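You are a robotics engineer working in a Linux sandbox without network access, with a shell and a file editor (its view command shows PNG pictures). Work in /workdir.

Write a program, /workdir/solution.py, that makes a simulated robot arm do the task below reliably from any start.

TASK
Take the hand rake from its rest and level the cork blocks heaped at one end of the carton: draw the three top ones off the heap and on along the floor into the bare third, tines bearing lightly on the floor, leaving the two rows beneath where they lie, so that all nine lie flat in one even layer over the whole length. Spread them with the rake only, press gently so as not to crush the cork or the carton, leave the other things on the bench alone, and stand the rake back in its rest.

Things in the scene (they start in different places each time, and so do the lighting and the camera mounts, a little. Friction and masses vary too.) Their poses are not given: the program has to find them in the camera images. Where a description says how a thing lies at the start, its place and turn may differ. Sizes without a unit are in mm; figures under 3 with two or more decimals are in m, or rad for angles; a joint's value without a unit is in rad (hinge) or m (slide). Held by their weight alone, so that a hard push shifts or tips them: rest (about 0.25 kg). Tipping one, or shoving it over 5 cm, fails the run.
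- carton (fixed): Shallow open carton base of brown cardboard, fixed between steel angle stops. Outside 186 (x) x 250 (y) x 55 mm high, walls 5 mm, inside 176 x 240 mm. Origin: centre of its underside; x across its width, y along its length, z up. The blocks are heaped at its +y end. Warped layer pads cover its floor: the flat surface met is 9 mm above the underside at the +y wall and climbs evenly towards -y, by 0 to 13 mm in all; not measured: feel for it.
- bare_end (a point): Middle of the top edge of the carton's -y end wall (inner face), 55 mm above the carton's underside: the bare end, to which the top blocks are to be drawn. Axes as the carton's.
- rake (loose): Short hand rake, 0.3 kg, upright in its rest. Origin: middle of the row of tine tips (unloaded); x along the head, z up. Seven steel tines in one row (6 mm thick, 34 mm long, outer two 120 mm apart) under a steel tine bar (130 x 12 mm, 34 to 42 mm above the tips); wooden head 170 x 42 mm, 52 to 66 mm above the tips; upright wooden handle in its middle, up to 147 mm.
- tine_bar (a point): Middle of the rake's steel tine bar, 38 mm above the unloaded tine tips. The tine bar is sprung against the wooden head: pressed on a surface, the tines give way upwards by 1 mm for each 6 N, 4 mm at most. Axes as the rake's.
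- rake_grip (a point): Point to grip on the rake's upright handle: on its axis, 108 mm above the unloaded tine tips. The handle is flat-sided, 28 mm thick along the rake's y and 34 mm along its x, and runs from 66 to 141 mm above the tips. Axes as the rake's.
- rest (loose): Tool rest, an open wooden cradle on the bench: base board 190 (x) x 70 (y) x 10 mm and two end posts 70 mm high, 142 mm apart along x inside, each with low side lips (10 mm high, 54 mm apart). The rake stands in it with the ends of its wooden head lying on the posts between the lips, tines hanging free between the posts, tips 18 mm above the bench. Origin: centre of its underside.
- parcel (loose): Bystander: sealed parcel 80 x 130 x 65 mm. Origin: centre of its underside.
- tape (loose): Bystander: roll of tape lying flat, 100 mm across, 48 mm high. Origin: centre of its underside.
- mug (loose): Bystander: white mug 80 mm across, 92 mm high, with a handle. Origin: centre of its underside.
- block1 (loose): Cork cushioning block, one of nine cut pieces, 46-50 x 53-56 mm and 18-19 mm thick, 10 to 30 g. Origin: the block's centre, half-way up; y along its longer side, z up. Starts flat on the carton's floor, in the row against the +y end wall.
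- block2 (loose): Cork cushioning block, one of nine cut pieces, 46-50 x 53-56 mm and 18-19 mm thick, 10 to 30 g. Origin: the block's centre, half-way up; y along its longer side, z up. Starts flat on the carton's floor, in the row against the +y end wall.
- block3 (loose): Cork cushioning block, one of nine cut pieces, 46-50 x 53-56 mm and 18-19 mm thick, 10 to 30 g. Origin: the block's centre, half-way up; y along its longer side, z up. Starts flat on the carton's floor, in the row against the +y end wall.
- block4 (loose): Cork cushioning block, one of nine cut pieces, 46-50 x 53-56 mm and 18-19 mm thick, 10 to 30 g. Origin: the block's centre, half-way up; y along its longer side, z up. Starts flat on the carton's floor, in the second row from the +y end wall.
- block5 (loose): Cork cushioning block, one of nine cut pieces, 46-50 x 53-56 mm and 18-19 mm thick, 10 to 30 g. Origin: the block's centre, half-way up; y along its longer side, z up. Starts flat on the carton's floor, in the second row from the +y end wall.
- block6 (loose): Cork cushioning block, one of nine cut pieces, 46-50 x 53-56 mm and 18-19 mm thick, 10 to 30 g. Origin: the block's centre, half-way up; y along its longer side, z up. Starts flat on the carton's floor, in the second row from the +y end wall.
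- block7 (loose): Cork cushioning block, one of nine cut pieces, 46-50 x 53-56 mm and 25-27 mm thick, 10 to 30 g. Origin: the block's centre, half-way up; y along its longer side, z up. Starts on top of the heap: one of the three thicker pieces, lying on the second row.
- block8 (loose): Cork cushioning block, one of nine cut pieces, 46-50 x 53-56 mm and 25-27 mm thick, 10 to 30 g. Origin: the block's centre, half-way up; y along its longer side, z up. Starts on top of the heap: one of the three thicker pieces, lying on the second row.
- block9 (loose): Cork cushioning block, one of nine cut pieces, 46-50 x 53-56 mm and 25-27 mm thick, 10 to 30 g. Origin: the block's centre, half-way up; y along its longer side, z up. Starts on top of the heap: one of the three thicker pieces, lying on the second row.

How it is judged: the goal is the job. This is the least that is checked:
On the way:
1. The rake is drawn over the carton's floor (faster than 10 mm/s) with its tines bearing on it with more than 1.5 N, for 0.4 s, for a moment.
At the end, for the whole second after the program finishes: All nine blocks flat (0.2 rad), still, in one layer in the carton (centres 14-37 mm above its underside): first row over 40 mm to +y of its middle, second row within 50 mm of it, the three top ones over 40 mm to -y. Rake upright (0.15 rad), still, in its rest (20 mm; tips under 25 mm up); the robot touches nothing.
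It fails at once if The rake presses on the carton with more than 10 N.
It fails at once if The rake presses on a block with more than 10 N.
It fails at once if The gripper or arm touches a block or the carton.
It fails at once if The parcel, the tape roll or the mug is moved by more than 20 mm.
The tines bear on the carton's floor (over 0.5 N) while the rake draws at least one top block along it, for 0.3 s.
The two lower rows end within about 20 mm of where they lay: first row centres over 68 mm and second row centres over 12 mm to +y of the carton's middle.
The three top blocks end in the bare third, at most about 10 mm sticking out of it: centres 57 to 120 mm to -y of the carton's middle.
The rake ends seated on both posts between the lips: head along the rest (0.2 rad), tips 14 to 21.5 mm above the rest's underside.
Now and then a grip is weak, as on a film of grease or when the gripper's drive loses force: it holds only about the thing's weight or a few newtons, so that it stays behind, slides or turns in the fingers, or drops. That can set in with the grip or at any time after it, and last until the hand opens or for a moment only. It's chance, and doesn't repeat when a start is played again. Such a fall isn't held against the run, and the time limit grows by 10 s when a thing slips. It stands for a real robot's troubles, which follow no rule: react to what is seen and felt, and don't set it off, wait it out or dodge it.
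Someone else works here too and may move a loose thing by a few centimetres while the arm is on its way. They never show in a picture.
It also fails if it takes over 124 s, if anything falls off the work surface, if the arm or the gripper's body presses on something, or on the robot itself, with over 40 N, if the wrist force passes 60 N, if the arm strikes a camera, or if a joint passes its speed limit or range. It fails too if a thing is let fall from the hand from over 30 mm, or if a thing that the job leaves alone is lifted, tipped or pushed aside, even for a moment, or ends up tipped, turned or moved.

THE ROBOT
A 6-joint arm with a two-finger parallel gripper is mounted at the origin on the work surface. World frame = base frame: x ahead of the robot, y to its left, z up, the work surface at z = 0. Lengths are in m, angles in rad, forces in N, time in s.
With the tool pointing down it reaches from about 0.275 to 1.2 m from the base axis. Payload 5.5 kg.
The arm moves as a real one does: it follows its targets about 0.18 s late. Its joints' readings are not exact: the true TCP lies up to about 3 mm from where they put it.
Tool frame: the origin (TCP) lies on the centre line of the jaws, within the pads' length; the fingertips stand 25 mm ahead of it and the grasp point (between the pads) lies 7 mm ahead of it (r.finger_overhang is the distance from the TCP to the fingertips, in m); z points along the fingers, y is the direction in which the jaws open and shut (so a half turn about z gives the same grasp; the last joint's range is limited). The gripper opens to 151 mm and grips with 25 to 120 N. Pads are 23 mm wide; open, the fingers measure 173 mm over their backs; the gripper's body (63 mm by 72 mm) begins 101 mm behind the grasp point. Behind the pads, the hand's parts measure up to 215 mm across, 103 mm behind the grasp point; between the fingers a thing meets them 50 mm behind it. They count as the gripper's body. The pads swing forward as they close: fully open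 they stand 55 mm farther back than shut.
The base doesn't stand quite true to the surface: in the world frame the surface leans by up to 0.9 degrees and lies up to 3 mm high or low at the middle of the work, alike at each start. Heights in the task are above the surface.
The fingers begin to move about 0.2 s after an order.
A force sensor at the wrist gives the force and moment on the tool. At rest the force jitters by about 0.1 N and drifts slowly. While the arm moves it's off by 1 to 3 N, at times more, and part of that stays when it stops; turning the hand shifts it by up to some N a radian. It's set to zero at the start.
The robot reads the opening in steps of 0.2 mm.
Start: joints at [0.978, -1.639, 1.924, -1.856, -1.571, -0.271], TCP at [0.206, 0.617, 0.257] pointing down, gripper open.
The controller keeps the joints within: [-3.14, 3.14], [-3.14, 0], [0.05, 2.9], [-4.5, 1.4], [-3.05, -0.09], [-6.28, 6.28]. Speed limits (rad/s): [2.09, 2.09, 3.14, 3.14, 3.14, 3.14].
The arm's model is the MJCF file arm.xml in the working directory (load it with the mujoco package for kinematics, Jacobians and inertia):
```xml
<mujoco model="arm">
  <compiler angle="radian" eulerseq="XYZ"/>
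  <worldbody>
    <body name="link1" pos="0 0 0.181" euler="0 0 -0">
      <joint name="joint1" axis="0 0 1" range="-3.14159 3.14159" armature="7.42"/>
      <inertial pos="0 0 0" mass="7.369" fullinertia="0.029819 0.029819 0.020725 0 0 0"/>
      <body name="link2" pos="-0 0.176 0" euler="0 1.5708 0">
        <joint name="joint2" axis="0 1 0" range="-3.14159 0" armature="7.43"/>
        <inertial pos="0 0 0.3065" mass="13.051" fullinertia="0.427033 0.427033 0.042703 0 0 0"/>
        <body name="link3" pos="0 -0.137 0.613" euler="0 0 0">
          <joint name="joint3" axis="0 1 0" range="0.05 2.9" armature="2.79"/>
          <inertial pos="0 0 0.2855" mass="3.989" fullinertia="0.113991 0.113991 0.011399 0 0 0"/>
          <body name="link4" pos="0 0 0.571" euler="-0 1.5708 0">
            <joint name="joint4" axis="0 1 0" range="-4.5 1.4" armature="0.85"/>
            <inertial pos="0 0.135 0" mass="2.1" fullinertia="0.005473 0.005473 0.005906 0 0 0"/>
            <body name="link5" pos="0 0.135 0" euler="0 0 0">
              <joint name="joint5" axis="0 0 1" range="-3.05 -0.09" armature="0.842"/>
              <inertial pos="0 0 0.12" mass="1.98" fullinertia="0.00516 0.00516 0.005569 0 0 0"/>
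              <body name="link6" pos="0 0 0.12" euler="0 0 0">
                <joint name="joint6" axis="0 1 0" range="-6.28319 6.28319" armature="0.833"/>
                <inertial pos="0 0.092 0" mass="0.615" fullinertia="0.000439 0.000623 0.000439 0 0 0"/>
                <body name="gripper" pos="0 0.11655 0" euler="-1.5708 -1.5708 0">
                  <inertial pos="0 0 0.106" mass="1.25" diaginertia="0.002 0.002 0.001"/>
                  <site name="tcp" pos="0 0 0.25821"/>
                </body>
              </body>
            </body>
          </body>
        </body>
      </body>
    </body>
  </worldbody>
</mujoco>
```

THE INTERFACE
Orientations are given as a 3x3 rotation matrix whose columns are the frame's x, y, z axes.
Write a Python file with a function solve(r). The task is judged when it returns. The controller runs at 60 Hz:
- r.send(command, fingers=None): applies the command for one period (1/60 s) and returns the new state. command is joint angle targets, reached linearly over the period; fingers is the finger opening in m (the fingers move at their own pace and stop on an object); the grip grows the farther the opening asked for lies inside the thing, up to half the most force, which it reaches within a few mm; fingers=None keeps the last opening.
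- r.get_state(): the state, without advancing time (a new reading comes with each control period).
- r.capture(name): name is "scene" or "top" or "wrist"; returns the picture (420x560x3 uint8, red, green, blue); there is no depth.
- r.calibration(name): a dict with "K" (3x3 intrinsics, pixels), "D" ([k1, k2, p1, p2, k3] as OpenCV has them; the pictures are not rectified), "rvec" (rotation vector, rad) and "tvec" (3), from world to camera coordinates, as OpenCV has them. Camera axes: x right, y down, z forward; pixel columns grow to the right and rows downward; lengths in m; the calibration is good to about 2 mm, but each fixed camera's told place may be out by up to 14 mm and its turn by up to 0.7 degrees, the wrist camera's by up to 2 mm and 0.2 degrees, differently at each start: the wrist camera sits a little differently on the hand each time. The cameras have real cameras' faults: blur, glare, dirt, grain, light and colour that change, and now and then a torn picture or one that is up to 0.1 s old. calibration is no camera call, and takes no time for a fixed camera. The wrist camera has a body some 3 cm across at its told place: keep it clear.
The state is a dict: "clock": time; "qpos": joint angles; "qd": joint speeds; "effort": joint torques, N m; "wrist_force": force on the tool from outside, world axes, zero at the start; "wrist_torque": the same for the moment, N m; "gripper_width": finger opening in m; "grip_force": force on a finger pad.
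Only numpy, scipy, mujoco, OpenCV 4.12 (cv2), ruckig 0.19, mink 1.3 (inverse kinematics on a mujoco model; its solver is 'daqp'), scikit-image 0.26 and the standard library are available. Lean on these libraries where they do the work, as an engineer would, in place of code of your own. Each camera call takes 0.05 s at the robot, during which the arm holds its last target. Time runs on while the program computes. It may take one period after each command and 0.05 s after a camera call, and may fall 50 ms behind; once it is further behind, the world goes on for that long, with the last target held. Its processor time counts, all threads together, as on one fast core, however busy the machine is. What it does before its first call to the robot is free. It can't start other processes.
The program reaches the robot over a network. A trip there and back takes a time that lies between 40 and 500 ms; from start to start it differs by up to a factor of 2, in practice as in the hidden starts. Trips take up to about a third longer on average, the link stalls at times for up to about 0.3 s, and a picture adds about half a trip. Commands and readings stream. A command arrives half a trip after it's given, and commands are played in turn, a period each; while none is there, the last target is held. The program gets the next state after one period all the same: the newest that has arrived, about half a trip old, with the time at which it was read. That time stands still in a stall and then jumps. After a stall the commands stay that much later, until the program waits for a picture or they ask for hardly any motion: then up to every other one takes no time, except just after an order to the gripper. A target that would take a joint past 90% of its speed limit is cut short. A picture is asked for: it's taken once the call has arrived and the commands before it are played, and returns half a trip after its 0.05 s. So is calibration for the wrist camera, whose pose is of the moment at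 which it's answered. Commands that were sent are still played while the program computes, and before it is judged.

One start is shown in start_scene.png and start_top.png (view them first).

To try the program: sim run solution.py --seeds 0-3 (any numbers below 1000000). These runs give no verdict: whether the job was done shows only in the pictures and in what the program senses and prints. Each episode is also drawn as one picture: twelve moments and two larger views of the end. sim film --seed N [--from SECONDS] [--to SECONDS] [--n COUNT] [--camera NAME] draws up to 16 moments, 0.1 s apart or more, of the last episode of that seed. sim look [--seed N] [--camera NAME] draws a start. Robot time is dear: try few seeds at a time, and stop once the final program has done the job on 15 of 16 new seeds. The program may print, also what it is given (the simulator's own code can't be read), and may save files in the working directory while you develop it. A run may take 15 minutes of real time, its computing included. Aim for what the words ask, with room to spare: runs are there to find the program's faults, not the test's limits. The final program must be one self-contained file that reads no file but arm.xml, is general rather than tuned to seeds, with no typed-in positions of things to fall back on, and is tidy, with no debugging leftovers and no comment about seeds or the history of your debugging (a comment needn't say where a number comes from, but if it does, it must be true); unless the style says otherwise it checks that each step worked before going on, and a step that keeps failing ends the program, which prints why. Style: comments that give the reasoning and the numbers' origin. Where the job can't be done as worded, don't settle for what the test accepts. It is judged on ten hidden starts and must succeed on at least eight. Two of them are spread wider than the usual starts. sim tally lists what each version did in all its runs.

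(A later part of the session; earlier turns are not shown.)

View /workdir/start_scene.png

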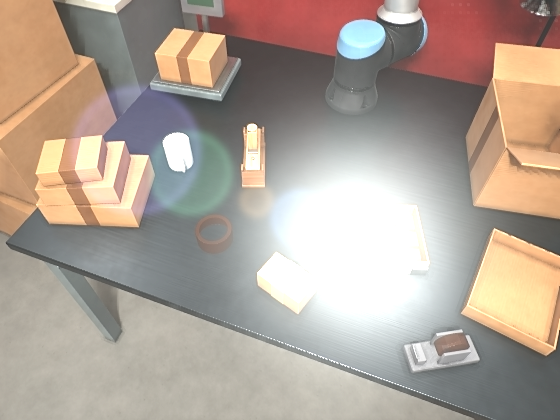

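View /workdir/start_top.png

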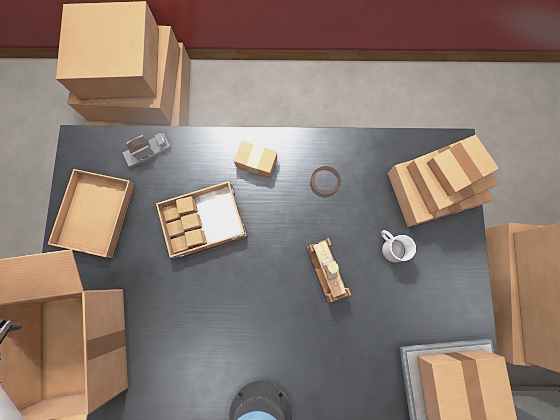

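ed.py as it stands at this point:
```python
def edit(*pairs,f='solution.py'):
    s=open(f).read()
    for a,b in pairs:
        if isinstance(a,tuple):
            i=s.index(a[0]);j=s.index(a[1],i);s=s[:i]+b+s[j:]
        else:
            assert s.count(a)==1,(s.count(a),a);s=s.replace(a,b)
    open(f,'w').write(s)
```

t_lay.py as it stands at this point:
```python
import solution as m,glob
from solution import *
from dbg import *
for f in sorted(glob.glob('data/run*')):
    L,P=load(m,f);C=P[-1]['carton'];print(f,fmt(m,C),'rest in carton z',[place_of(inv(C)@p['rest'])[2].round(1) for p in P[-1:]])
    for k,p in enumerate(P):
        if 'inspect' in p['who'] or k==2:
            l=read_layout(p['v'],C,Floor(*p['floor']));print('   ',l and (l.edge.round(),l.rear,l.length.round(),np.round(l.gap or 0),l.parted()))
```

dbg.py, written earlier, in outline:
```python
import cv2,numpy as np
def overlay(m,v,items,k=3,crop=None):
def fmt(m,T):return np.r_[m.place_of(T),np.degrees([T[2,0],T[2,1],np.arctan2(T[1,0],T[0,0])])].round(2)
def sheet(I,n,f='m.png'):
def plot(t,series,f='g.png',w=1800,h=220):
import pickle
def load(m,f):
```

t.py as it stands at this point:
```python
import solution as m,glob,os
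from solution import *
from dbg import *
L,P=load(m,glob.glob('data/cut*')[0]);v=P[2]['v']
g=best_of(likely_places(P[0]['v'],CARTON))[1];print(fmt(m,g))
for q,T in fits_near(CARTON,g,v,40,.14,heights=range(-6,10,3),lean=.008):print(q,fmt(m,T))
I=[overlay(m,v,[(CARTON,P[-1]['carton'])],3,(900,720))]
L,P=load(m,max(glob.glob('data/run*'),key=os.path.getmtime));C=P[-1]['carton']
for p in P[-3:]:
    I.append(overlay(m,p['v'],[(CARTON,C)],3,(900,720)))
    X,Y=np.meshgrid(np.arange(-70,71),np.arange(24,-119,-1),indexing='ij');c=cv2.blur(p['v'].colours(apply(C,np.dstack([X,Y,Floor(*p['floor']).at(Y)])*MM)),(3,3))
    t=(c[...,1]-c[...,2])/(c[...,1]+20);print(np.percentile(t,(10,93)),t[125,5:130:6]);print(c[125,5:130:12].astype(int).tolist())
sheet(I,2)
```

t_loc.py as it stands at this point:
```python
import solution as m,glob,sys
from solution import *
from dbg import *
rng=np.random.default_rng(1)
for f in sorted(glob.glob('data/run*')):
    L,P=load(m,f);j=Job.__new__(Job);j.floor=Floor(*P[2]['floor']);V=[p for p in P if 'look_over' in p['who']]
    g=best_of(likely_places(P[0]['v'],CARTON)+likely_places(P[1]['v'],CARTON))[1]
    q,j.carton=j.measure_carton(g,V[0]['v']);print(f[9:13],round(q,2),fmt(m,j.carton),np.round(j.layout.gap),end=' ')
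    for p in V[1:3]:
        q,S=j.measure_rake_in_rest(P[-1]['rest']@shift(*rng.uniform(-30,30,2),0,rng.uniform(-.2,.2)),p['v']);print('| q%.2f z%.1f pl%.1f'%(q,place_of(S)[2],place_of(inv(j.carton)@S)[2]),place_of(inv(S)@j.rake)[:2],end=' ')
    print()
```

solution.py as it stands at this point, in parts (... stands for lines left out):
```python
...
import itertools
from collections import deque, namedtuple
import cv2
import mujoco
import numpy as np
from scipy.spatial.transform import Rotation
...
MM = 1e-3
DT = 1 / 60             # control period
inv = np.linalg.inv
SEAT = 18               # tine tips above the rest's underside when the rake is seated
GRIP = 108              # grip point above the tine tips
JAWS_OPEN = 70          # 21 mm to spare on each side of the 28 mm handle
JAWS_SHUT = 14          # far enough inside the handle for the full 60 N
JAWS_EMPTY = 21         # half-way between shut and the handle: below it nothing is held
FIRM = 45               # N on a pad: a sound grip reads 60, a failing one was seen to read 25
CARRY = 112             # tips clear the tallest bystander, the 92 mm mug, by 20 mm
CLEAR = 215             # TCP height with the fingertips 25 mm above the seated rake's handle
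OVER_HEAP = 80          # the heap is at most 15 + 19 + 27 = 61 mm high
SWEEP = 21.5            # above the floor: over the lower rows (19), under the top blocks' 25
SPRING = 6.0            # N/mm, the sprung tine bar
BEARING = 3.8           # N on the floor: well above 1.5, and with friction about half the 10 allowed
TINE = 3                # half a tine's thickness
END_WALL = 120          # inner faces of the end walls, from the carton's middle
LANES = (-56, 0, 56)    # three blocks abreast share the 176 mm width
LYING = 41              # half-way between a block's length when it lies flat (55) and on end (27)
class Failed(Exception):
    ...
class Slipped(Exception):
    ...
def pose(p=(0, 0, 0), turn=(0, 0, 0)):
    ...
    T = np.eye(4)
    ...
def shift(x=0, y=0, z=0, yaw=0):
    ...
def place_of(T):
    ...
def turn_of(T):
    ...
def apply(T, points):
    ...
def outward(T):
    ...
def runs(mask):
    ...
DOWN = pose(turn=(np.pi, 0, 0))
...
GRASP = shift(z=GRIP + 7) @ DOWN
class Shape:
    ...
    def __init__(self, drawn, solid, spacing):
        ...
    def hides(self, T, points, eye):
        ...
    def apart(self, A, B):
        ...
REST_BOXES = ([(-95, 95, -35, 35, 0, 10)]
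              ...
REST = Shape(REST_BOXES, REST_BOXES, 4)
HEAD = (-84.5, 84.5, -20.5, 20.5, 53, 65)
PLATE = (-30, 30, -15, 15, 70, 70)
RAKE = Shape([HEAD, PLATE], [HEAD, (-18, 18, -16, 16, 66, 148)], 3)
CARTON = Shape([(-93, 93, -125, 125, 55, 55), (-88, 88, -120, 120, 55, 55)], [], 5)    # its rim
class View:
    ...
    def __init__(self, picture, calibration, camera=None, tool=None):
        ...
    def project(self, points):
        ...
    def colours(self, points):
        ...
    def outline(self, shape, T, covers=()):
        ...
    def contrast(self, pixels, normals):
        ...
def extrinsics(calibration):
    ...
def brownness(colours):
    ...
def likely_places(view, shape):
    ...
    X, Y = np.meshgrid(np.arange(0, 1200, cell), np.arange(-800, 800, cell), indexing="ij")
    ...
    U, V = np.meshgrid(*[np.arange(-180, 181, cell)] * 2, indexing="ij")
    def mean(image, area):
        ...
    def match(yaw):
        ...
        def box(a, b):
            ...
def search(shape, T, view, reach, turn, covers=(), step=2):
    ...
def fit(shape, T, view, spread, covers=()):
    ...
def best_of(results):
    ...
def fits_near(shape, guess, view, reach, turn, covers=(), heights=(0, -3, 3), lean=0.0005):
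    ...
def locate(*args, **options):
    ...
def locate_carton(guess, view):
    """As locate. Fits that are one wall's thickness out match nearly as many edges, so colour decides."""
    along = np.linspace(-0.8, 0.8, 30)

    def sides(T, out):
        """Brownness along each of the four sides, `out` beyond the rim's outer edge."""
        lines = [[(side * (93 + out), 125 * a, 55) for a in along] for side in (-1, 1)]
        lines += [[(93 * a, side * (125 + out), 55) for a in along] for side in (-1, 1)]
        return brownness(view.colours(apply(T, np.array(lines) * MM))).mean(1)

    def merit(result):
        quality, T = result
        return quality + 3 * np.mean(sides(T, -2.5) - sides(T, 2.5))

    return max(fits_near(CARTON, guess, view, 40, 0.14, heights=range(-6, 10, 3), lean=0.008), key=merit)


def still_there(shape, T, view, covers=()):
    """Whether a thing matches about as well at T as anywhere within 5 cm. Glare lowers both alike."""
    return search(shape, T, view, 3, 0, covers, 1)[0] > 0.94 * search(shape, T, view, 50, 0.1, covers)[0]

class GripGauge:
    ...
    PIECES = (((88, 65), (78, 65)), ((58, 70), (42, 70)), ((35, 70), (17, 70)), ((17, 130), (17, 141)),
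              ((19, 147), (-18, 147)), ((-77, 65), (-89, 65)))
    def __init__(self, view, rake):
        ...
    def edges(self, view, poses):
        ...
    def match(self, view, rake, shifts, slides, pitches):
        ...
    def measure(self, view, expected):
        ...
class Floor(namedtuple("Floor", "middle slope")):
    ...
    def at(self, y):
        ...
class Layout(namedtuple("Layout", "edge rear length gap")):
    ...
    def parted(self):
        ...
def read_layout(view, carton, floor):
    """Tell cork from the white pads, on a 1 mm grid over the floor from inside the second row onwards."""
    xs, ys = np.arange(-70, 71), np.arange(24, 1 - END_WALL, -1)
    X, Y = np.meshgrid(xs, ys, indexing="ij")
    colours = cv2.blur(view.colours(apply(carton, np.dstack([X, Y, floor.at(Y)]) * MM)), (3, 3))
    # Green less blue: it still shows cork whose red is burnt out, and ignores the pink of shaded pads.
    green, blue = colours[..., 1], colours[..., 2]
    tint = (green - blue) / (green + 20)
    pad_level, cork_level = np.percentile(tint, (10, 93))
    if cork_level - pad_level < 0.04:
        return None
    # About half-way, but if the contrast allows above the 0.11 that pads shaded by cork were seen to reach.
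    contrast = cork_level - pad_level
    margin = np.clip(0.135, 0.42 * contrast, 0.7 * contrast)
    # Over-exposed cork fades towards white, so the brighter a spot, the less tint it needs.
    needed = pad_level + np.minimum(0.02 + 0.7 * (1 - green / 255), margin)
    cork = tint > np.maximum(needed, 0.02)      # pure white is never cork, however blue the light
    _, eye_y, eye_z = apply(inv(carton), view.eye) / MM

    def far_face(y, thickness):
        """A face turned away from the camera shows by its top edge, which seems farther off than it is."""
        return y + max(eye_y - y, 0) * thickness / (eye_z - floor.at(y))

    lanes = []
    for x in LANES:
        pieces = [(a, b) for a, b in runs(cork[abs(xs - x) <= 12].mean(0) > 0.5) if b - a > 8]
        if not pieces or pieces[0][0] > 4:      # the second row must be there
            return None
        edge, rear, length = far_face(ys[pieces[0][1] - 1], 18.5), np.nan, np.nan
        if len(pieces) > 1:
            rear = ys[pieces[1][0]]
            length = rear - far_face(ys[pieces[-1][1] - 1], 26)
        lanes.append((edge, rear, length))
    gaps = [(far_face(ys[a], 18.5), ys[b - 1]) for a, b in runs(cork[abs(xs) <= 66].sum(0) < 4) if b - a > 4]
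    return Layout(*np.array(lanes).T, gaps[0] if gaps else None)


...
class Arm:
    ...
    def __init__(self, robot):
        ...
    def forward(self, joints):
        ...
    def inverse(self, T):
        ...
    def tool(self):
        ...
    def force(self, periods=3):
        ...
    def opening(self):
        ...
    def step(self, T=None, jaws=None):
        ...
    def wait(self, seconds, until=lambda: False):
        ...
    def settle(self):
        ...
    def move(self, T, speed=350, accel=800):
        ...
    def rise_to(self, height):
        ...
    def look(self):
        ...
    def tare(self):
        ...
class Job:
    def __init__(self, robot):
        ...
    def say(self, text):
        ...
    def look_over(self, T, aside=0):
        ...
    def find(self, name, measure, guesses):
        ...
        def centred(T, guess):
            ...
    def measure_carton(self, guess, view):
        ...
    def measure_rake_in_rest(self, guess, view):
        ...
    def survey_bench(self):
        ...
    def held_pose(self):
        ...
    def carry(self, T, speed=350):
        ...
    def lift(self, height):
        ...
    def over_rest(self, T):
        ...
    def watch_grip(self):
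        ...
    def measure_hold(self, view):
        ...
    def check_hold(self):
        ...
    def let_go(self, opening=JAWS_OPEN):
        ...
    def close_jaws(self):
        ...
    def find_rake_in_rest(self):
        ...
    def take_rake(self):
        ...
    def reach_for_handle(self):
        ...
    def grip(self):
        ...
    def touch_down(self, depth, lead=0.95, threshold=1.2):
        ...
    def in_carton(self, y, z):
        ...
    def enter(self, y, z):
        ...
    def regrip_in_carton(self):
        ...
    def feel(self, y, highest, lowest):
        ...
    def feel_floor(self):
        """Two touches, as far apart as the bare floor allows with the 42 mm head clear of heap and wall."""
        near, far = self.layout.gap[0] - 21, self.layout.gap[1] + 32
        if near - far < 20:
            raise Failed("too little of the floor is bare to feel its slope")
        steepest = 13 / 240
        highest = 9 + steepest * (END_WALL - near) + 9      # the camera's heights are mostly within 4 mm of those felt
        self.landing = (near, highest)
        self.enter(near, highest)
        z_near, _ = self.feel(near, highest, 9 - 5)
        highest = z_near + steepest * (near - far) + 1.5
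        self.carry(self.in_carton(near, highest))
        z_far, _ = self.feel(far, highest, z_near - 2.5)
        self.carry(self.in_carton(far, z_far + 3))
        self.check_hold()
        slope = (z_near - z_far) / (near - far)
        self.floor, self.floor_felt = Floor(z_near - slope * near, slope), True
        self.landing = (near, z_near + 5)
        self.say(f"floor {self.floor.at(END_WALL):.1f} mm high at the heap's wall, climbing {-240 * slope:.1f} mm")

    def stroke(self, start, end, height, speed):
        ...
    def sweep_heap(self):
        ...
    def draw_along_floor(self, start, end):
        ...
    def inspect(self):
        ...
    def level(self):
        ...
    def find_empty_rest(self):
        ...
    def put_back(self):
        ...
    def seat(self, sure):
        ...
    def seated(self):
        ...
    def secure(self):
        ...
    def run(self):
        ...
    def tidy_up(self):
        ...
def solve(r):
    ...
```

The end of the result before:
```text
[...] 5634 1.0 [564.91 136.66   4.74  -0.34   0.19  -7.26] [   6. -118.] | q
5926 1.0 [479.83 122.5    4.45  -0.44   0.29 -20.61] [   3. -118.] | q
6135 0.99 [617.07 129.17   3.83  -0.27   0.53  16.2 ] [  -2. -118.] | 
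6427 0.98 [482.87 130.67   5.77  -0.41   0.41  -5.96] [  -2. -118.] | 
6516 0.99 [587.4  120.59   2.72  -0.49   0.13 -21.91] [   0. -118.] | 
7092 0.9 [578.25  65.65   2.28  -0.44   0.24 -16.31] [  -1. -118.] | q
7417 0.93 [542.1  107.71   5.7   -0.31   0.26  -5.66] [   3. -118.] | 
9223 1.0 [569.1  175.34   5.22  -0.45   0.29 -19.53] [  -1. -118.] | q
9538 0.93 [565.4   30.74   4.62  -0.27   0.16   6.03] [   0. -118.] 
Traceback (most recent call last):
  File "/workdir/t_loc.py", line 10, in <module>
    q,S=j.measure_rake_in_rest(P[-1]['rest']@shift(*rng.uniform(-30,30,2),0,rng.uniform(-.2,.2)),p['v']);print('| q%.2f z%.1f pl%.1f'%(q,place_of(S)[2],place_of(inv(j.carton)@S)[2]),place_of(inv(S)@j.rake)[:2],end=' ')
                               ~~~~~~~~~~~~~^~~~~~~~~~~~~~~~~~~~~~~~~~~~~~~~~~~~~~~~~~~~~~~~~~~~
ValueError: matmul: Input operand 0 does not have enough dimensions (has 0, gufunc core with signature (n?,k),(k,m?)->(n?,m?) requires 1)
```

```bash
cd /workdir; python - <<'E'
from ed import edit
edit((("        return quality + 3 * np.mean","\n    return max(fits_near(CARTON"),'''        on_rim, outside = (np.clip((sides(T, out) - sides(T, 10)) / 0.12, 0, 1) for out in (-2.5, 3))
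        return quality + 0.5 * np.mean(on_rim - outside)    # browner than the bench on the rim, and only there
'''),
(("    # Green less blue: it","    _, eye_y"),'''    brown = brownness(colours)
    pad_level, cork_level = np.percentile(brown, (10, 93))
    contrast = cork_level - pad_level
    if contrast < 0.06:
        return None
    # About half-way, but if the contrast allows, above the 0.15 that pads shaded by cork were seen to reach.
    cork = brown > max(pad_level + np.clip(0.19, 0.42 * contrast, 0.7 * contrast), 0.03)
    # Where over-exposure has burnt out the red, cork still shows as pale yellow beside the white pads.
    red, green, blue = np.moveaxis(colours, 2, 0)
    yellow = (green - blue) / (green + 20)
    cork |= (red > 245) & (yellow > max(np.percentile(yellow, 10), 0) + 0.02 + 0.7 * (1 - green / 255))
'''))
E
python t_lay.py 2>&1| sed 's/array//g' | grep -v '^data' | sort -k14 | cut -c1-110; sed -i 's/for p in V\[1:3\]/for p in V[1:1]/' t_loc.py; python t_loc.py | cut -c1-70
```

```text
                                                                                  ~~~~~~^~~~~~~~~~
    (([-1.,  0.,  3.]), ([nan, nan, nan]), ([nan, nan, nan]), ([  -2., -117.]), False)
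    (([-1., -2.,  4.]), ([nan, nan, nan]), ([nan, nan, nan]), ([  -4., -118.]), False)
    (([-2.,  5., -2.]), ([nan, nan, nan]), ([nan, nan, nan]), ([  -3., -118.]), False)
    (([-3.,  3.,  4.]), ([nan, nan, nan]), ([nan, nan, nan]), ([  -4., -116.]), False)
    (([0., 6., 1.]), ([nan, nan, nan]), ([nan, nan, nan]), ([  -2., -118.]), False)
    (([1., 2., 2.]), ([nan, nan, nan]), ([nan, nan, nan]), ([  -1., -118.]), False)
    (([2., 0., 4.]), ([nan, nan, nan]), ([nan, nan, nan]), ([  -1., -118.]), False)
    (([4., 4., 4.]), ([nan, nan, nan]), ([nan, nan, nan]), ([   2., -118.]), False)
    (([4., 4., 4.]), ([nan, nan, nan]), ([nan, nan, nan]), ([   3., -116.]), False)
    (([5., 2., 2.]), ([nan, nan, nan]), ([nan, nan, nan]), ([   0., -117.]), False)
    (([5., 4., 5.]), ([nan, nan, nan]), ([nan, nan, nan]), ([   3., -116.]), False)
    (([5., 5., 5.]), ([-17., -16., -17.]), ([49., 51., 50.]), ([  3., -15.]), True)
    (([5., 5., 6.]), ([-15., -16., -18.]), ([52., 52., 50.]), ([  4., -14.]), True)
    (([5., 6., 6.]), ([-53., -54., -54.]), ([53., 52., 52.]), ([  4., -52.]), True)
    (([6., 5., 6.]), ([-18., -18., -18.]), ([48., 50., 50.]), ([  3., -16.]), True)
    (([6., 5., 6.]), ([-53., -53., -53.]), ([49., 53., 53.]), ([  3., -51.]), True)
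    (([6., 6., 6.]), ([-18., -18., -17.]), ([49., 49., 51.]), ([  4., -15.]), True)
    (([6., 6., 6.]), ([-19., -19., -19.]), ([50., 50., 51.]), ([  4., -17.]), True)
    (([6., 6., 6.]), ([-53., -53., -53.]), ([53., 53., 53.]), ([  4., -51.]), True)
    (([6., 6., 6.]), ([nan, nan, nan]), ([nan, nan, nan]), ([   4., -118.]), False)
    (([6., 6., 7.]), ([-16., -16., -15.]), ([50., 52., 52.]), ([  0., -14.]), True)
    (([6., 6., 7.]), ([-18., -18., -18.]), ([50., 51., 51.]), ([  5., -16.]), True)
    (([6., 6., 7.]), ([-53., -53., -53.]), ([50., 53., 53.]), ([  4., -52.]), True)
    (([6., 7., 6.]), ([-56., -56., -56.]), ([50., 50., 50.]), ([  5., -54.]), True)
    (([6., 7., 8.]), ([-17., -18., -18.]), ([50., 50., 50.]), ([  5., -16.]), True)
    (([7., 3., 4.]), ([nan, nan, nan]), ([nan, nan, nan]), ([   2., -118.]), False)
    (([7., 6., 6.]), ([nan, nan, nan]), ([nan, nan, nan]), ([   5., -118.]), False)
    (([7., 6., 7.]), ([-15., -15., -14.]), ([52., 53., 54.]), ([-72., -93.]), False)
    (([7., 6., 7.]), ([-19., -18., -18.]), ([47., 49., 49.]), ([  5., -17.]), True)
    (([7., 6., 7.]), ([-53., -53., -52.]), ([53., 53., 54.]), ([  5., -51.]), True)
    (([7., 6., 7.]), ([-56., -55., -56.]), ([50., 51., 50.]), ([  5., -54.]), True)
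    (([7., 7., 6.]), ([-52., -52., -53.]), ([53., 54., 53.]), ([  5., -51.]), True)
    (([7., 7., 7.]), ([-17., -17., -17.]), ([49., 52., 52.]), ([  5., -15.]), True)
    (([7., 7., 7.]), ([-18., -18., -17.]), ([48., 49., 50.]), ([  5., -16.]), True)
    (([7., 7., 7.]), ([-18., -18., -18.]), ([49., 50., 50.]), ([  5., -17.]), True)
    (([7., 7., 7.]), ([-53., -53., -52.]), ([53., 53., 54.]), ([  5., -51.]), True)
    (([7., 7., 7.]), ([-53., -53., -54.]), ([50., 53., 52.]), ([  5., -52.]), True)
    (([7., 7., 8.]), ([-18., -18., -19.]), ([48., 50., 48.]), ([  6., -17.]), True)
    (([7., 7., 8.]), ([-53., -54., -53.]), ([50., 52., 53.]), ([  6., -52.]), True)
    (([7., 8., 8.]), ([-18., -18., -18.]), ([47., 48., 48.]), ([  6., -17.]), True)
    (([7., 8., 8.]), ([-54., -53., -53.]), ([47., 52., 52.]), ([  6., -52.]), True)
    (([8., 6., 6.]), ([-19., -18., -18.]), ([46., 48., 48.]), ([  5., -16.]), True)
    (([8., 6., 6.]), ([-19., -21., -20.]), ([48., 45., 46.]), ([  5., -18.]), True)
    (([8., 6., 7.]), ([-54., -53., -54.]), ([48., 51., 50.]), ([  5., -52.]), True)
    (([8., 7., 8.]), ([-54., -54., -55.]), ([48., 49., 48.]), ([  6., -53.]), True)
    (([8., 7., 9.]), ([-16., -15., -15.]), ([49., 52., 52.]), ([ -2., -14.]), False)
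    (([8., 8., 7.]), ([-21., -20., -19.]), ([45., 47., 49.]), ([  6., -17.]), True)
    (([8., 8., 8.]), ([-16., -15., -16.]), ([47., 49., 49.]), ([  6., -14.]), True)
    (([8., 8., 8.]), ([-51., -51., -51.]), ([54., 54., 54.]), ([  6., -49.]), True)
    (([8., 8., 8.]), ([-61., -57., -58.]), ([40., 45., 36.]), ([  6., -56.]), True)
    (([9., 8., 8.]), ([-24., -22., -21.]), ([41., 45., 45.]), ([  7., -20.]), True)
    (([9., 9., 8.]), ([-54., -55., -54.]), ([52., 51., 52.]), ([  6., -53.]), True)
    L,P=load(m,f);C=P[-1]['carton'];print(f,fmt(m,C),'rest in carton z',[place_of(inv(C)@p['rest'])[2].round(1
  File "/workdir/t_lay.py", line 5, in <module>
Traceback (most recent call last):
ValueError: matmul: Input operand 1 does not have enough dimensions (has 0, gufunc core with signature (n?,k),
2137 0.91 [506.82  72.46   4.72  -0.23   0.36  12.86] [   4. -118.] 
2303 0.83 [464.04 193.27   6.03  -0.46   0.2    3.44] [   3. -116.] 
2510 0.98 [472.64 171.91   2.99  -0.55   0.27 -19.42] [  -2. -118.] 
2532 1.0 [511.03  88.06   5.21  -0.33   0.09  -6.43] [  -6. -118.] 
3234 0.88 [593.83 251.17   4.4   -0.24   0.4   20.34] [   2. -118.] 
3541 0.99 [588.93  46.38   4.09  -0.41   0.25 -15.  ] [  -4. -118.] 
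3621 0.99 [564.71 250.33   3.61  -0.39   0.2  -10.23] [  -2. -116.] 
3998 0.94 [590.28 180.01   4.04  -0.02   0.16  12.4 ] [  -2. -118.] 
4244 1.0 [584.98 107.71   4.04  -0.29   0.1  -11.26] [  -4. -116.] 
5508 0.95 [492.14  86.92   5.    -0.63   0.23 -21.22] [  -3. -118.] 
5560 0.68 [549.8  171.64   5.2   -0.39  -0.08 -22.49] [  -5. -118.] 
5634 1.0 [564.91 136.66   4.74  -0.34   0.19  -7.26] [   5. -118.] 
5926 1.0 [479.83 122.5    4.45  -0.44   0.29 -20.61] [   2. -118.] 
6135 0.99 [617.07 129.17   3.83  -0.27   0.53  16.2 ] [  -3. -118.] 
6427 0.98 [482.87 130.67   5.77  -0.41   0.41  -5.96] [  -3. -118.] 
6516 0.99 [587.4  120.59   2.72  -0.49   0.13 -21.91] [   0. -117.] 
7092 0.9 [578.25  65.65   2.28  -0.44   0.24 -16.31] [  -1. -118.] 
7417 0.92 [542.1  107.7    5.8   -0.34   0.23  -5.66] [   3. -116.] 
9223 1.0 [569.1  175.34   5.22  -0.45   0.29 -19.53] [  -1. -118.] 
9538 0.87 [562.98  33.81  -4.21  -0.31   0.09   6.07] [  -4. -118.] 
9592 0.94 [576.64  62.41   3.46  -0.52   0.22 -12.79] [  -2. -118.]
```

```bash
cd /workdir; python - <<'E'
from ed import edit
edit((("        highest = 9 + steepest * (END_WALL - near) + 9","        self.landing = (near, highest)"),'''        # The camera's heights came within 4 mm of those felt: allow twice that, and more if the rest,
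        # which stands on the same bench, says that the carton was measured too low.
        doubt = 8 + max(place_of(inv(self.carton) @ self.rest)[2], 0)
        highest = 9 + steepest * (END_WALL - near) + doubt
'''))
edit(("heights came within 4 mm","heights are mostly within 4 mm"))
E
awk 'length>120' solution.py; md5sum solution.py; sim run solution.py --seeds 2000-2007 | grep -v 'rake lies'
```

```text
ce5a9d9d99e091d3050a1c8b607e6ed1  solution.py
seed 2000: ran (85.41 s, 3.1 s of it while the program computed)
  peaks (forces smoothed over 0.04 s; joint_speed as a share of its limit): {'wrist_N': 9.29, 'joint_speed': 0.46}
  printed:
      8.3 s  carton at [445.6 218.4   6. ] mm (fit 1.00)
     11.1 s  rest with the rake at [ 614.4 -145.2    1.4] mm (fit 0.94)
     16.8 s  no firm grip on the handle
     19.6 s  rest with the rake at [ 614.3 -145.3    2.3] mm (fit 0.82)
     26.8 s  rake taken
     44.9 s  floor 9.1 mm high at the heap's wall, climbing 8.5 mm
     55.7 s  second row ends at y = [7. 7. 8.], top blocks begin at [-20. -20. -20.] and are [46. 48. 48.] mm long
     65.7 s  drawn to y = -50 mm, bearing for 1.6 s with up to 4.0 N
     70.2 s  second row ends at y = [ 8. 10.  8.], top blocks begin at [-63. -63. -59.] and are [41. 41. 45.] mm long
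     83.2 s  rest with the rake at [ 614.6 -145.3    2. ] mm (fit 0.90)
     83.2 s  done: the blocks lie in one layer and the rake is in its rest
seed 2001: ran (74.52 s, 2.92 s of it while the program computed)
  peaks (forces smoothed over 0.04 s; joint_speed as a share of its limit): {'wrist_N': 9.52, 'joint_speed': 0.53}
  printed:
      7.2 s  carton at [645.3 116.9   3.3] mm (fit 0.79)
     11.8 s  rest with the rake at [ 631.4 -201.6    3.3] mm (fit 0.85)
     19.4 s  rake taken
     38.6 s  floor 11.3 mm high at the heap's wall, climbing 5.1 mm
     47.4 s  second row ends at y = [7. 7. 7.], top blocks begin at [-21. -21. -21.] and are [44. 45. 46.] mm long
     57.0 s  drawn to y = -50 mm, bearing for 1.5 s with up to 4.1 N
     59.4 s  second row ends at y = [7. 8. 8.], top blocks begin at [-58. -59. -59.] and are [42. 43. 44.] mm long
     72.2 s  rest with the rake at [ 631.4 -201.6    2.5] mm (fit 0.83)
     72.2 s  done: the blocks lie in one layer and the rake is in its rest
seed 2002: ran (78.25 s, 3.01 s of it while the program computed)
  peaks (forces smoothed over 0.04 s; joint_speed as a share of its limit): {'wrist_N': 9.44, 'joint_speed': 0.45}
  printed:
      8.2 s  carton at [583.4  90.1   3.1] mm (fit 1.00)
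     12.5 s  rest with the rake at [ 626.7 -346.3    0.8] mm (fit 0.84)
     17.8 s  the grip has lost force
     25.2 s  rest with the rake at [ 627.3 -346.1   -3.2] mm (fit 0.63)
     31.3 s  rake taken
     46.4 s  floor 10.0 mm high at the heap's wall, climbing 9.3 mm
     54.5 s  second row ends at y = [7. 6. 7.], top blocks begin at [-18. -19. -19.] and are [48. 48. 49.] mm long
     62.9 s  drawn to y = -50 mm, bearing for 1.7 s with up to 3.9 N
     65.3 s  second row ends at y = [7. 6. 7.], top blocks begin at [-54. -55. -54.] and are [48. 49. 52.] mm long
     76.2 s  rest with the rake at [ 626.6 -346.5    0.9] mm (fit 0.89)
     76.2 s  done: the blocks lie in one layer and the rake is in its rest
seed 2003: ran (67.79 s, 2.82 s of it while the program computed)
  peaks (forces smoothed over 0.04 s; joint_speed as a share of its limit): {'wrist_N': 9.82, 'joint_speed': 0.55}
  printed:
      6.0 s  carton at [500.1 265.2   3.5] mm (fit 0.94)
     10.9 s  rest with the rake at [ 462.1 -380.1    1.6] mm (fit 0.87)
     17.4 s  rake taken
     33.3 s  floor 11.2 mm high at the heap's wall, climbing 12.7 mm
     41.4 s  second row ends at y = [6. 5. 7.], top blocks begin at [-19. -19. -19.] and are [47. 48. 49.] mm long
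     50.0 s  drawn to y = -50 mm, bearing for 1.7 s with up to 4.0 N
     52.4 s  second row ends at y = [6. 5. 7.], top blocks begin at [-54. -54. -54.] and are [49. 52. 52.] mm long
     65.7 s  rest with the rake at [ 461.9 -380.4    1. ] mm (fit 0.84)
     65.7 s  done: the blocks lie in one layer and the rake is in its rest
seed 2004: ran (87.79 s, 2.73 s of it while the program computed)
  peaks (forces smoothed over 0.04 s; joint_speed as a share of its limit): {'wrist_N': 9.72, 'joint_speed': 0.52}
  printed:
      6.6 s  carton at [482.3 183.7   3.5] mm (fit 0.90)
      9.3 s  rest with the rake at [ 539.6 -214.9    0.6] mm (fit 0.91)
     16.5 s  rake taken
     34.9 s  floor 9.2 mm high at the heap's wall, climbing 7.4 mm
     43.6 s  second row ends at y = [8. 7. 9.], top blocks begin at [-21. -22. -23.] and are [44. 44. 43.] mm long
     52.9 s  drawn to y = -50 mm, bearing for 1.5 s with up to 4.2 N
     57.3 s  second row ends at y = [10. 10. 10.], top blocks begin at [-60. -62. -62.] and are [40. 39. 39.] mm long
     70.7 s  second row ends at y = [ 9. 10. 10.], top blocks begin at [-60. -62. -62.] and are [40. 39. 39.] mm long
     85.6 s  rest with the rake at [ 539.6 -215.1    1.1] mm (fit 0.87)
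     85.6 s  done: the blocks lie in one layer and the rake is in its rest
seed 2005: ran (64.0 s, 2.54 s of it while the program computed)
  peaks (forces smoothed over 0.04 s; joint_speed as a share of its limit): {'wrist_N': 9.07, 'joint_speed': 0.52}
  printed:
      6.3 s  carton at [645.4 147.    3.3] mm (fit 1.00)
      8.6 s  rest with the rake at [ 600.6 -211.3    2.4] mm (fit 0.98)
     14.4 s  rake taken
     32.2 s  floor 10.5 mm high at the heap's wall, climbing 0.0 mm
     40.2 s  second row ends at y = [7. 6. 6.], top blocks begin at [-17. -17. -17.] and are [49. 50. 50.] mm long
     48.6 s  drawn to y = -50 mm, bearing for 1.8 s with up to 4.1 N
     50.8 s  second row ends at y = [7. 7. 7.], top blocks begin at [-52. -52. -52.] and are [51. 53. 54.] mm long
     62.0 s  rest with the rake at [ 600.6 -211.5    1.9] mm (fit 0.96)
     62.0 s  done: the blocks lie in one layer and the rake is in its rest
seed 2006: ran (72.99 s, 2.8 s of it while the program computed)
  peaks (forces smoothed over 0.04 s; joint_speed as a share of its limit): {'wrist_N': 9.47, 'joint_speed': 0.44}
  printed:
      8.1 s  carton at [510.7 210.1  14.1] mm (fit 0.79)
     12.8 s  rest with the rake at [ 613.  -209.1    4.1] mm (fit 0.87)
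     19.2 s  rake taken
     39.2 s  floor 2.9 mm high at the heap's wall, climbing 3.4 mm
     47.5 s  second row ends at y = [7. 8. 7.], top blocks begin at [-15. -17. -17.] and are [52. 53. 53.] mm long
     56.2 s  drawn to y = -50 mm, bearing for 1.8 s with up to 3.9 N
     58.6 s  second row ends at y = [7. 8. 8.], top blocks begin at [-51. -52. -52.] and are [55. 54. 54.] mm long
     70.9 s  rest with the rake at [ 612.8 -209.2    5.7] mm (fit 0.82)
     70.9 s  done: the blocks lie in one layer and the rake is in its rest
seed 2007: ran (63.46 s, 2.59 s of it while the program computed)
  peaks (forces smoothed over 0.04 s; joint_speed as a share of its limit): {'wrist_N': 8.01, 'joint_speed': 0.62}
  printed:
      6.4 s  carton at [548.6  21.2   2.8] mm (fit 0.96)
      8.7 s  rest with the rake at [ 602.9 -290.6    0.7] mm (fit 0.87)
     14.8 s  rake taken
     31.5 s  floor 9.7 mm high at the heap's wall, climbing 3.3 mm
     39.6 s  second row ends at y = [5. 6. 6.], top blocks begin at [-18. -18. -18.] and are [48. 50. 50.] mm long
     47.9 s  drawn to y = -50 mm, bearing for 1.7 s with up to 4.1 N
     50.1 s  second row ends at y = [5. 5. 5.], top blocks begin at [-53. -53. -53.] and are [53. 53. 53.] mm long
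     61.5 s  rest with the rake at [ 603.  -290.7    1.9] mm (fit 0.97)
     61.5 s  done: the blocks lie in one layer and the rake is in its rest
seed 2000 drawn, picture: /workdir/pics/film_78_2000.png
seed 2001 drawn, picture: /workdir/pics/film_78_2001.png
seed 2002 drawn, picture: /workdir/pics/film_78_2002.png
seed 2003 drawn, picture: /workdir/pics/film_78_2003.png
seed 2004 drawn, picture: /workdir/pics/film_78_2004.png
seed 2005 drawn, picture: /workdir/pics/film_78_2005.png
seed 2006 drawn, picture: /workdir/pics/film_78_2006.png
seed 2007 drawn, picture: /workdir/pics/film_78_2007.png
8 run
```

```bash
cd /workdir; rm data/cut*; (cat solution.py harness.txt; tail -3 i1.py) > j1.py; (cat solution.py harness.txt; tail -3 i2.py) > j2.py; sim run j1.py --seeds 2006 | grep -E 'log|carton'; sim run j2.py --seeds 2004 | grep -E 'log|row'
cat > t.py <<'E'
import solution as m,glob,os
from solution import *
from dbg import *
L,P=load(m,glob.glob('data/cut*')[0]);I=[]
g=best_of(likely_places(P[0]['v'],CARTON))[1]
for p in P[2:4]:
    print('guess',fmt(m,g))
    for q,T in fits_near(CARTON,g,p['v'],40,.14,heights=range(-6,10,3),lean=.008):print(round(q,2),fmt(m,T))
    g=locate_carton(g,p['v'])[1];I.append(overlay(m,p['v'],[(CARTON,g)],3,(900,720)))
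L,P=load(m,max(glob.glob('data/run*'),key=os.path.getmtime));C=P[-1]['carton']
p=P[-1];I.append(overlay(m,p['v'],[(CARTON,C)],3,(900,720)))
X,Y=np.meshgrid(np.arange(-70,71),np.arange(24,-119,-1),indexing='ij');c=cv2.blur(p['v'].colours(apply(C,np.dstack([X,Y,Floor(*p['floor']).at(Y)])*MM)),(3,3))
t=brownness(c);print(np.percentile(t,(10,93)),t[70,5:110:2])
I.append(cv2.resize(cv2.imread('pics/film_78_2004.png')[675:,600:],(900,720)))
sheet(I,2)
E
python t.py
```

View /workdir/m.png

```text
      7.9 s  carton at [511.  210.1  13.7] mm (fit 0.83)
    log 8548
     43.8 s  second row ends at y = [8. 7. 9.], top blocks begin at [-21. -23. -23.] and are [44. 43. 43.] mm long
    log 4111
guess [530. 205.   0.   0.   0.  -4.]
0.59 [508.06 217.19  -6.85   0.86   0.31  -8.13]
0.78 [513.92 209.68  -3.8   -0.18  -0.4   -6.91]
0.95 [512.98 212.47   4.85  -0.4    0.15  -6.81]
0.95 [512.97 212.47   4.98  -0.4    0.13  -6.82]
0.78 [512.34 207.21   5.05  -0.39   0.07  -6.82]
0.95 [512.97 212.44   5.17  -0.39   0.07  -6.83]
guess [512.97 212.44   5.17  -0.39   0.07  -6.83]
0.95 [512.64 212.64   4.94  -0.66   0.24  -6.8 ]
0.95 [512.65 212.65   5.04  -0.65   0.23  -6.81]
0.94 [512.66 212.64   5.11  -0.65   0.22  -6.81]
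0.94 [512.67 212.63   5.17  -0.63   0.22  -6.81]
0.58 [513.14 211.61   7.24   0.35   0.11  -6.97]
0.83 [511.   210.09  13.72  -0.65   0.14  -6.83]
[-0.13  0.13] [ 0.14  0.15  0.15  0.14  0.15  0.15  0.14  0.1  -0.   -0.1  -0.14 -0.14 -0.14 -0.14 -0.14 -0.14 -0.14 -0.13 -0.11 -0.06  0.02  0.07  0.09  0.1   0.1   0.1   0.1   0.1   0.1   0.09  0.09  0.09  0.09
  0.09  0.09  0.09  0.09  0.09  0.08  0.08  0.08  0.08  0.08  0.08  0.08  0.08  0.08  0.06 -0.   -0.09 -0.13 -0.13 -0.13]
```

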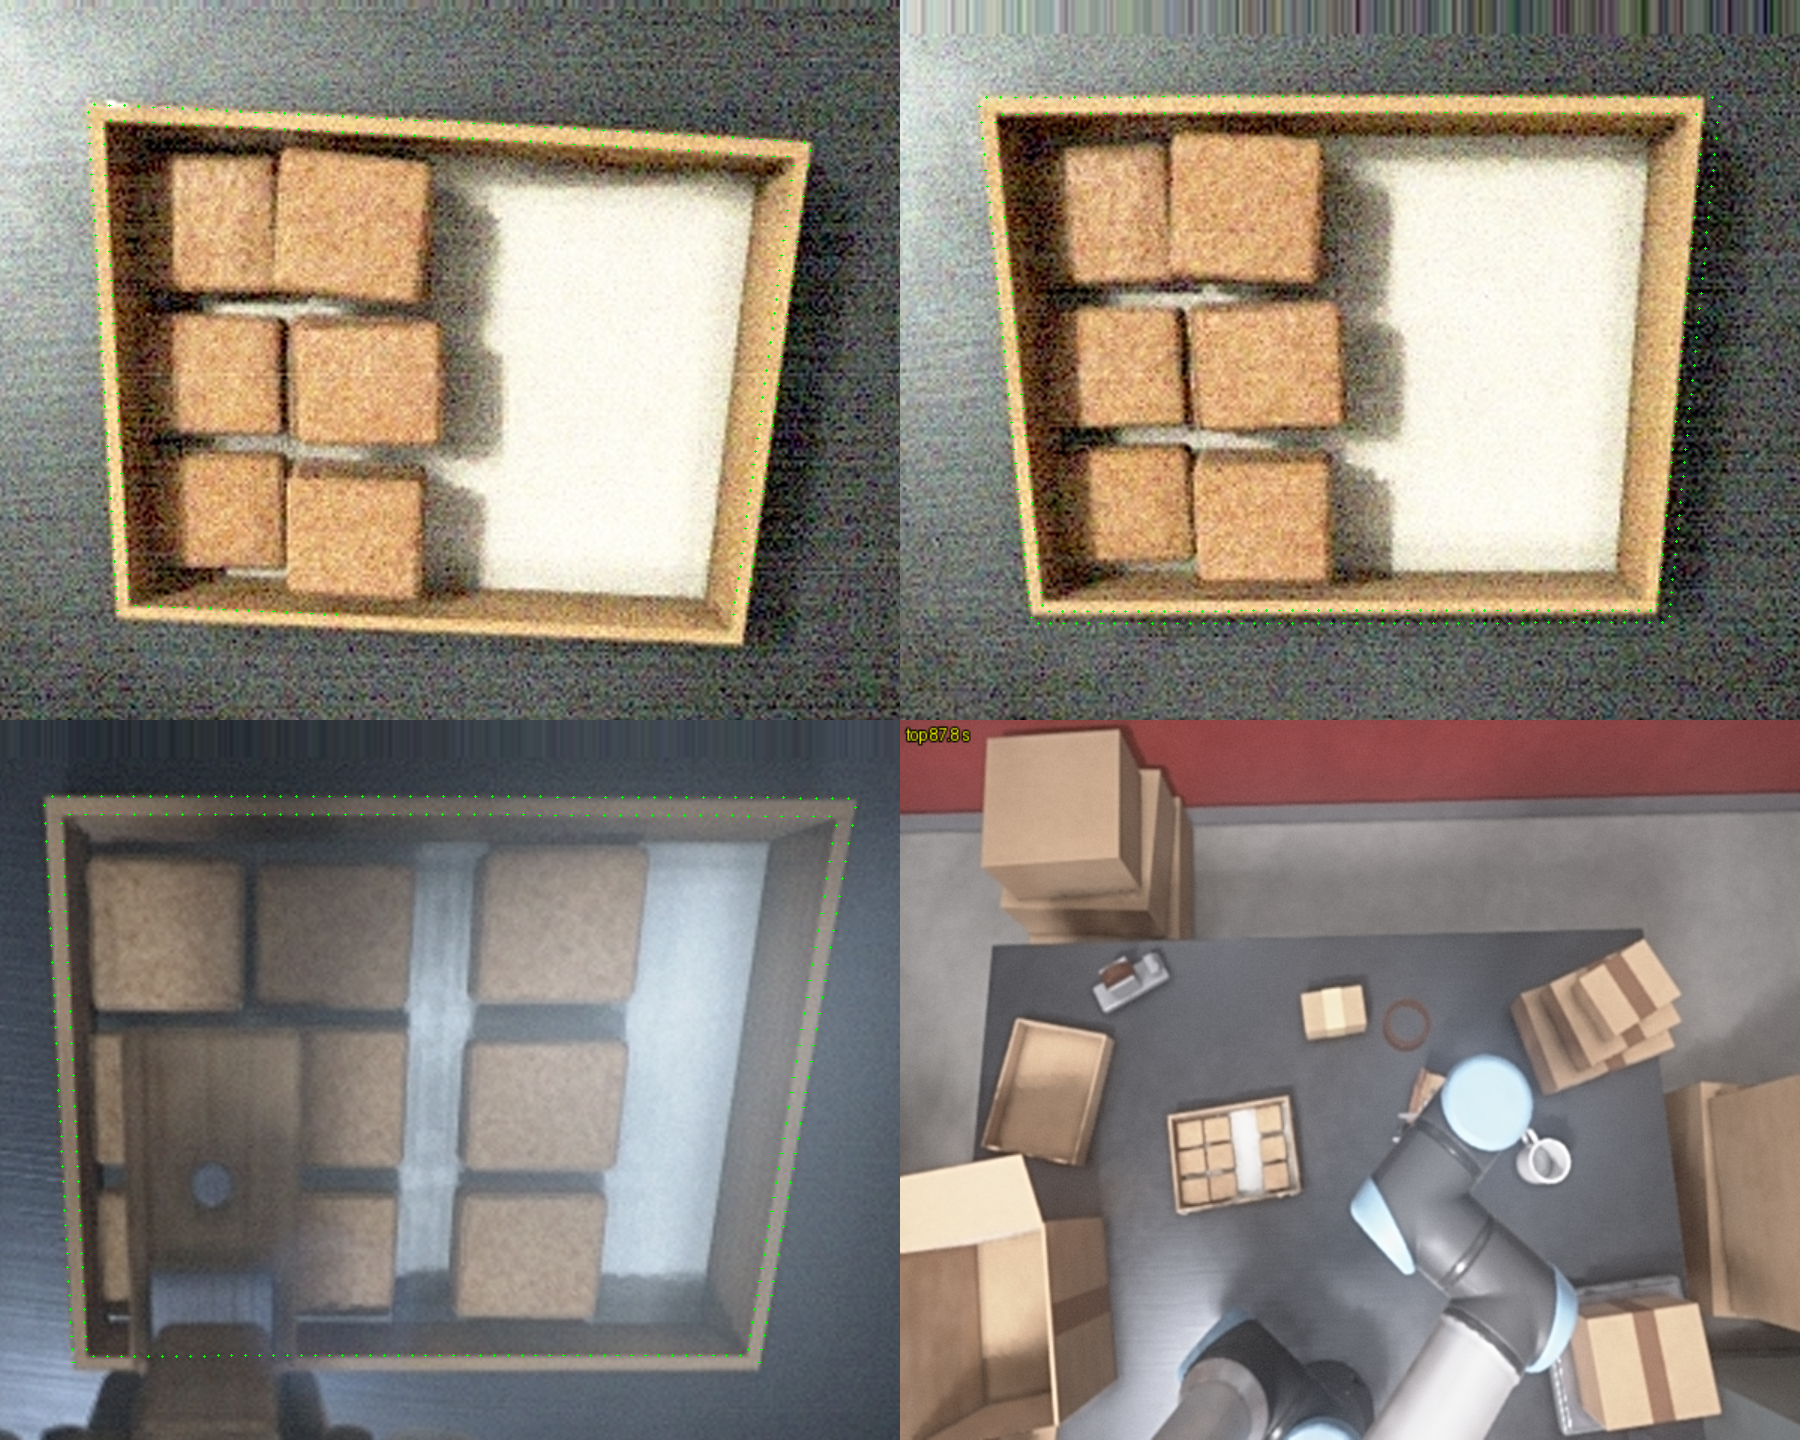

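```bash
cd /workdir; cat > t.py <<'E'
import solution as m,glob,os
from solution import *
from dbg import *
rng=np.random.default_rng(0)
OUT=Shape([(-93,93,-125,125,55,55)],[],5)
for f in sorted(glob.glob('data/run*')+glob.glob('data/cut*')+glob.glob('data/inj*')):
    L,P=load(m,f);g=best_of(likely_places(P[0]['v'],CARTON)+likely_places(P[1]['v'],CARTON))[1]
    for p in P[2:4 if 'cut' in f else 3]:
        v=p['v'];R=[];found=0
        for k in range(4):
            r=fits_near(CARTON,g@shift(*rng.uniform(-8,8,2),5*(k%2),rng.uniform(-.03,.03)),v,40,.14,heights=range(-9,10,3),lean=.008);R+=r
            found+=1<place_of(best_of(r)[1])[2]<7.5
        S=np.array([(q,search(CARTON,T,v,0,0)[0],search(OUT,T,v,0,0)[0]) for q,T in R]);z=np.array([place_of(T)[2] for q,T in R]);ok=(z>1)&(z<7.5)
        b=np.argmax(S[:,0]*ok);bad=np.array([CARTON.apart(T,R[b][1])>4 for q,T in R])
        print(f[5:13],found,S[b],S[b]-S[bad].max(0) if bad.any() else '')
E
python t.py
```

```text
cut_8548 4 [0.96 0.84 0.79] [ 0.1   0.01 -0.05]
cut_8548 4 [0.94 0.77 0.85] [ 0.09  0.05 -0.01]
inj_6852 4 [0.98 0.73 0.76] [ 0.24  0.1  -0.01]
inj_7722 4 [0.99 0.75 0.81] [ 0.16  0.07 -0.01]
run_2137 4 [0.91 0.73 0.78] [0.12 0.05 0.  ]
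run_2303 4 [0.83 0.73 0.82] [ 0.16  0.07 -0.01]
run_2510 4 [0.98 0.72 0.74] [ 0.25 -0.01 -0.04]
run_2532 4 [1.   0.7  0.72] [ 0.11  0.   -0.04]
run_3234 4 [0.88 0.67 0.75] [ 0.14 -0.01 -0.02]
run_3541 4 [0.99 0.73 0.81] [ 0.22 -0.03  0.02]
run_3621 4 [1.   0.75 0.84] [0.13 0.08 0.03]
run_3998 4 [0.94 0.65 0.77] [0.1  0.05 0.02]
run_4111 4 [0.9  0.6  0.62] [ 0.18  0.11 -0.04]
run_4244 4 [1.   0.78 0.78] [ 0.23  0.02 -0.02]
run_5508 4 [0.95 0.76 0.79] [ 0.2   0.11 -0.03]
run_5560 4 [0.7  0.66 0.77] [ 0.07  0.04 -0.06]
run_5634 3 [1.   0.73 0.82] [ 0.13 -0.06  0.02]
run_5926 4 [1.   0.72 0.71] [ 0.22  0.11 -0.01]
run_6135 4 [0.99 0.76 0.81] [0.24 0.12 0.  ]
run_6427 4 [0.98 0.73 0.75] [0.12 0.11 0.04]
run_6516 4 [0.98 0.76 0.79] [ 0.21  0.05 -0.  ]
run_7092 4 [0.9  0.71 0.75] [ 0.13  0.09 -0.04]
run_7417 4 [0.94 0.75 0.78] [0.1  0.07 0.02]
run_9223 4 [1.   0.64 0.64] [0.22 0.12 0.01]
run_9538 4 [0.93 0.75 0.84] [ 0.03  0.   -0.02]
run_9592 4 [0.94 0.75 0.81] [ 0.19  0.11 -0.01]
```

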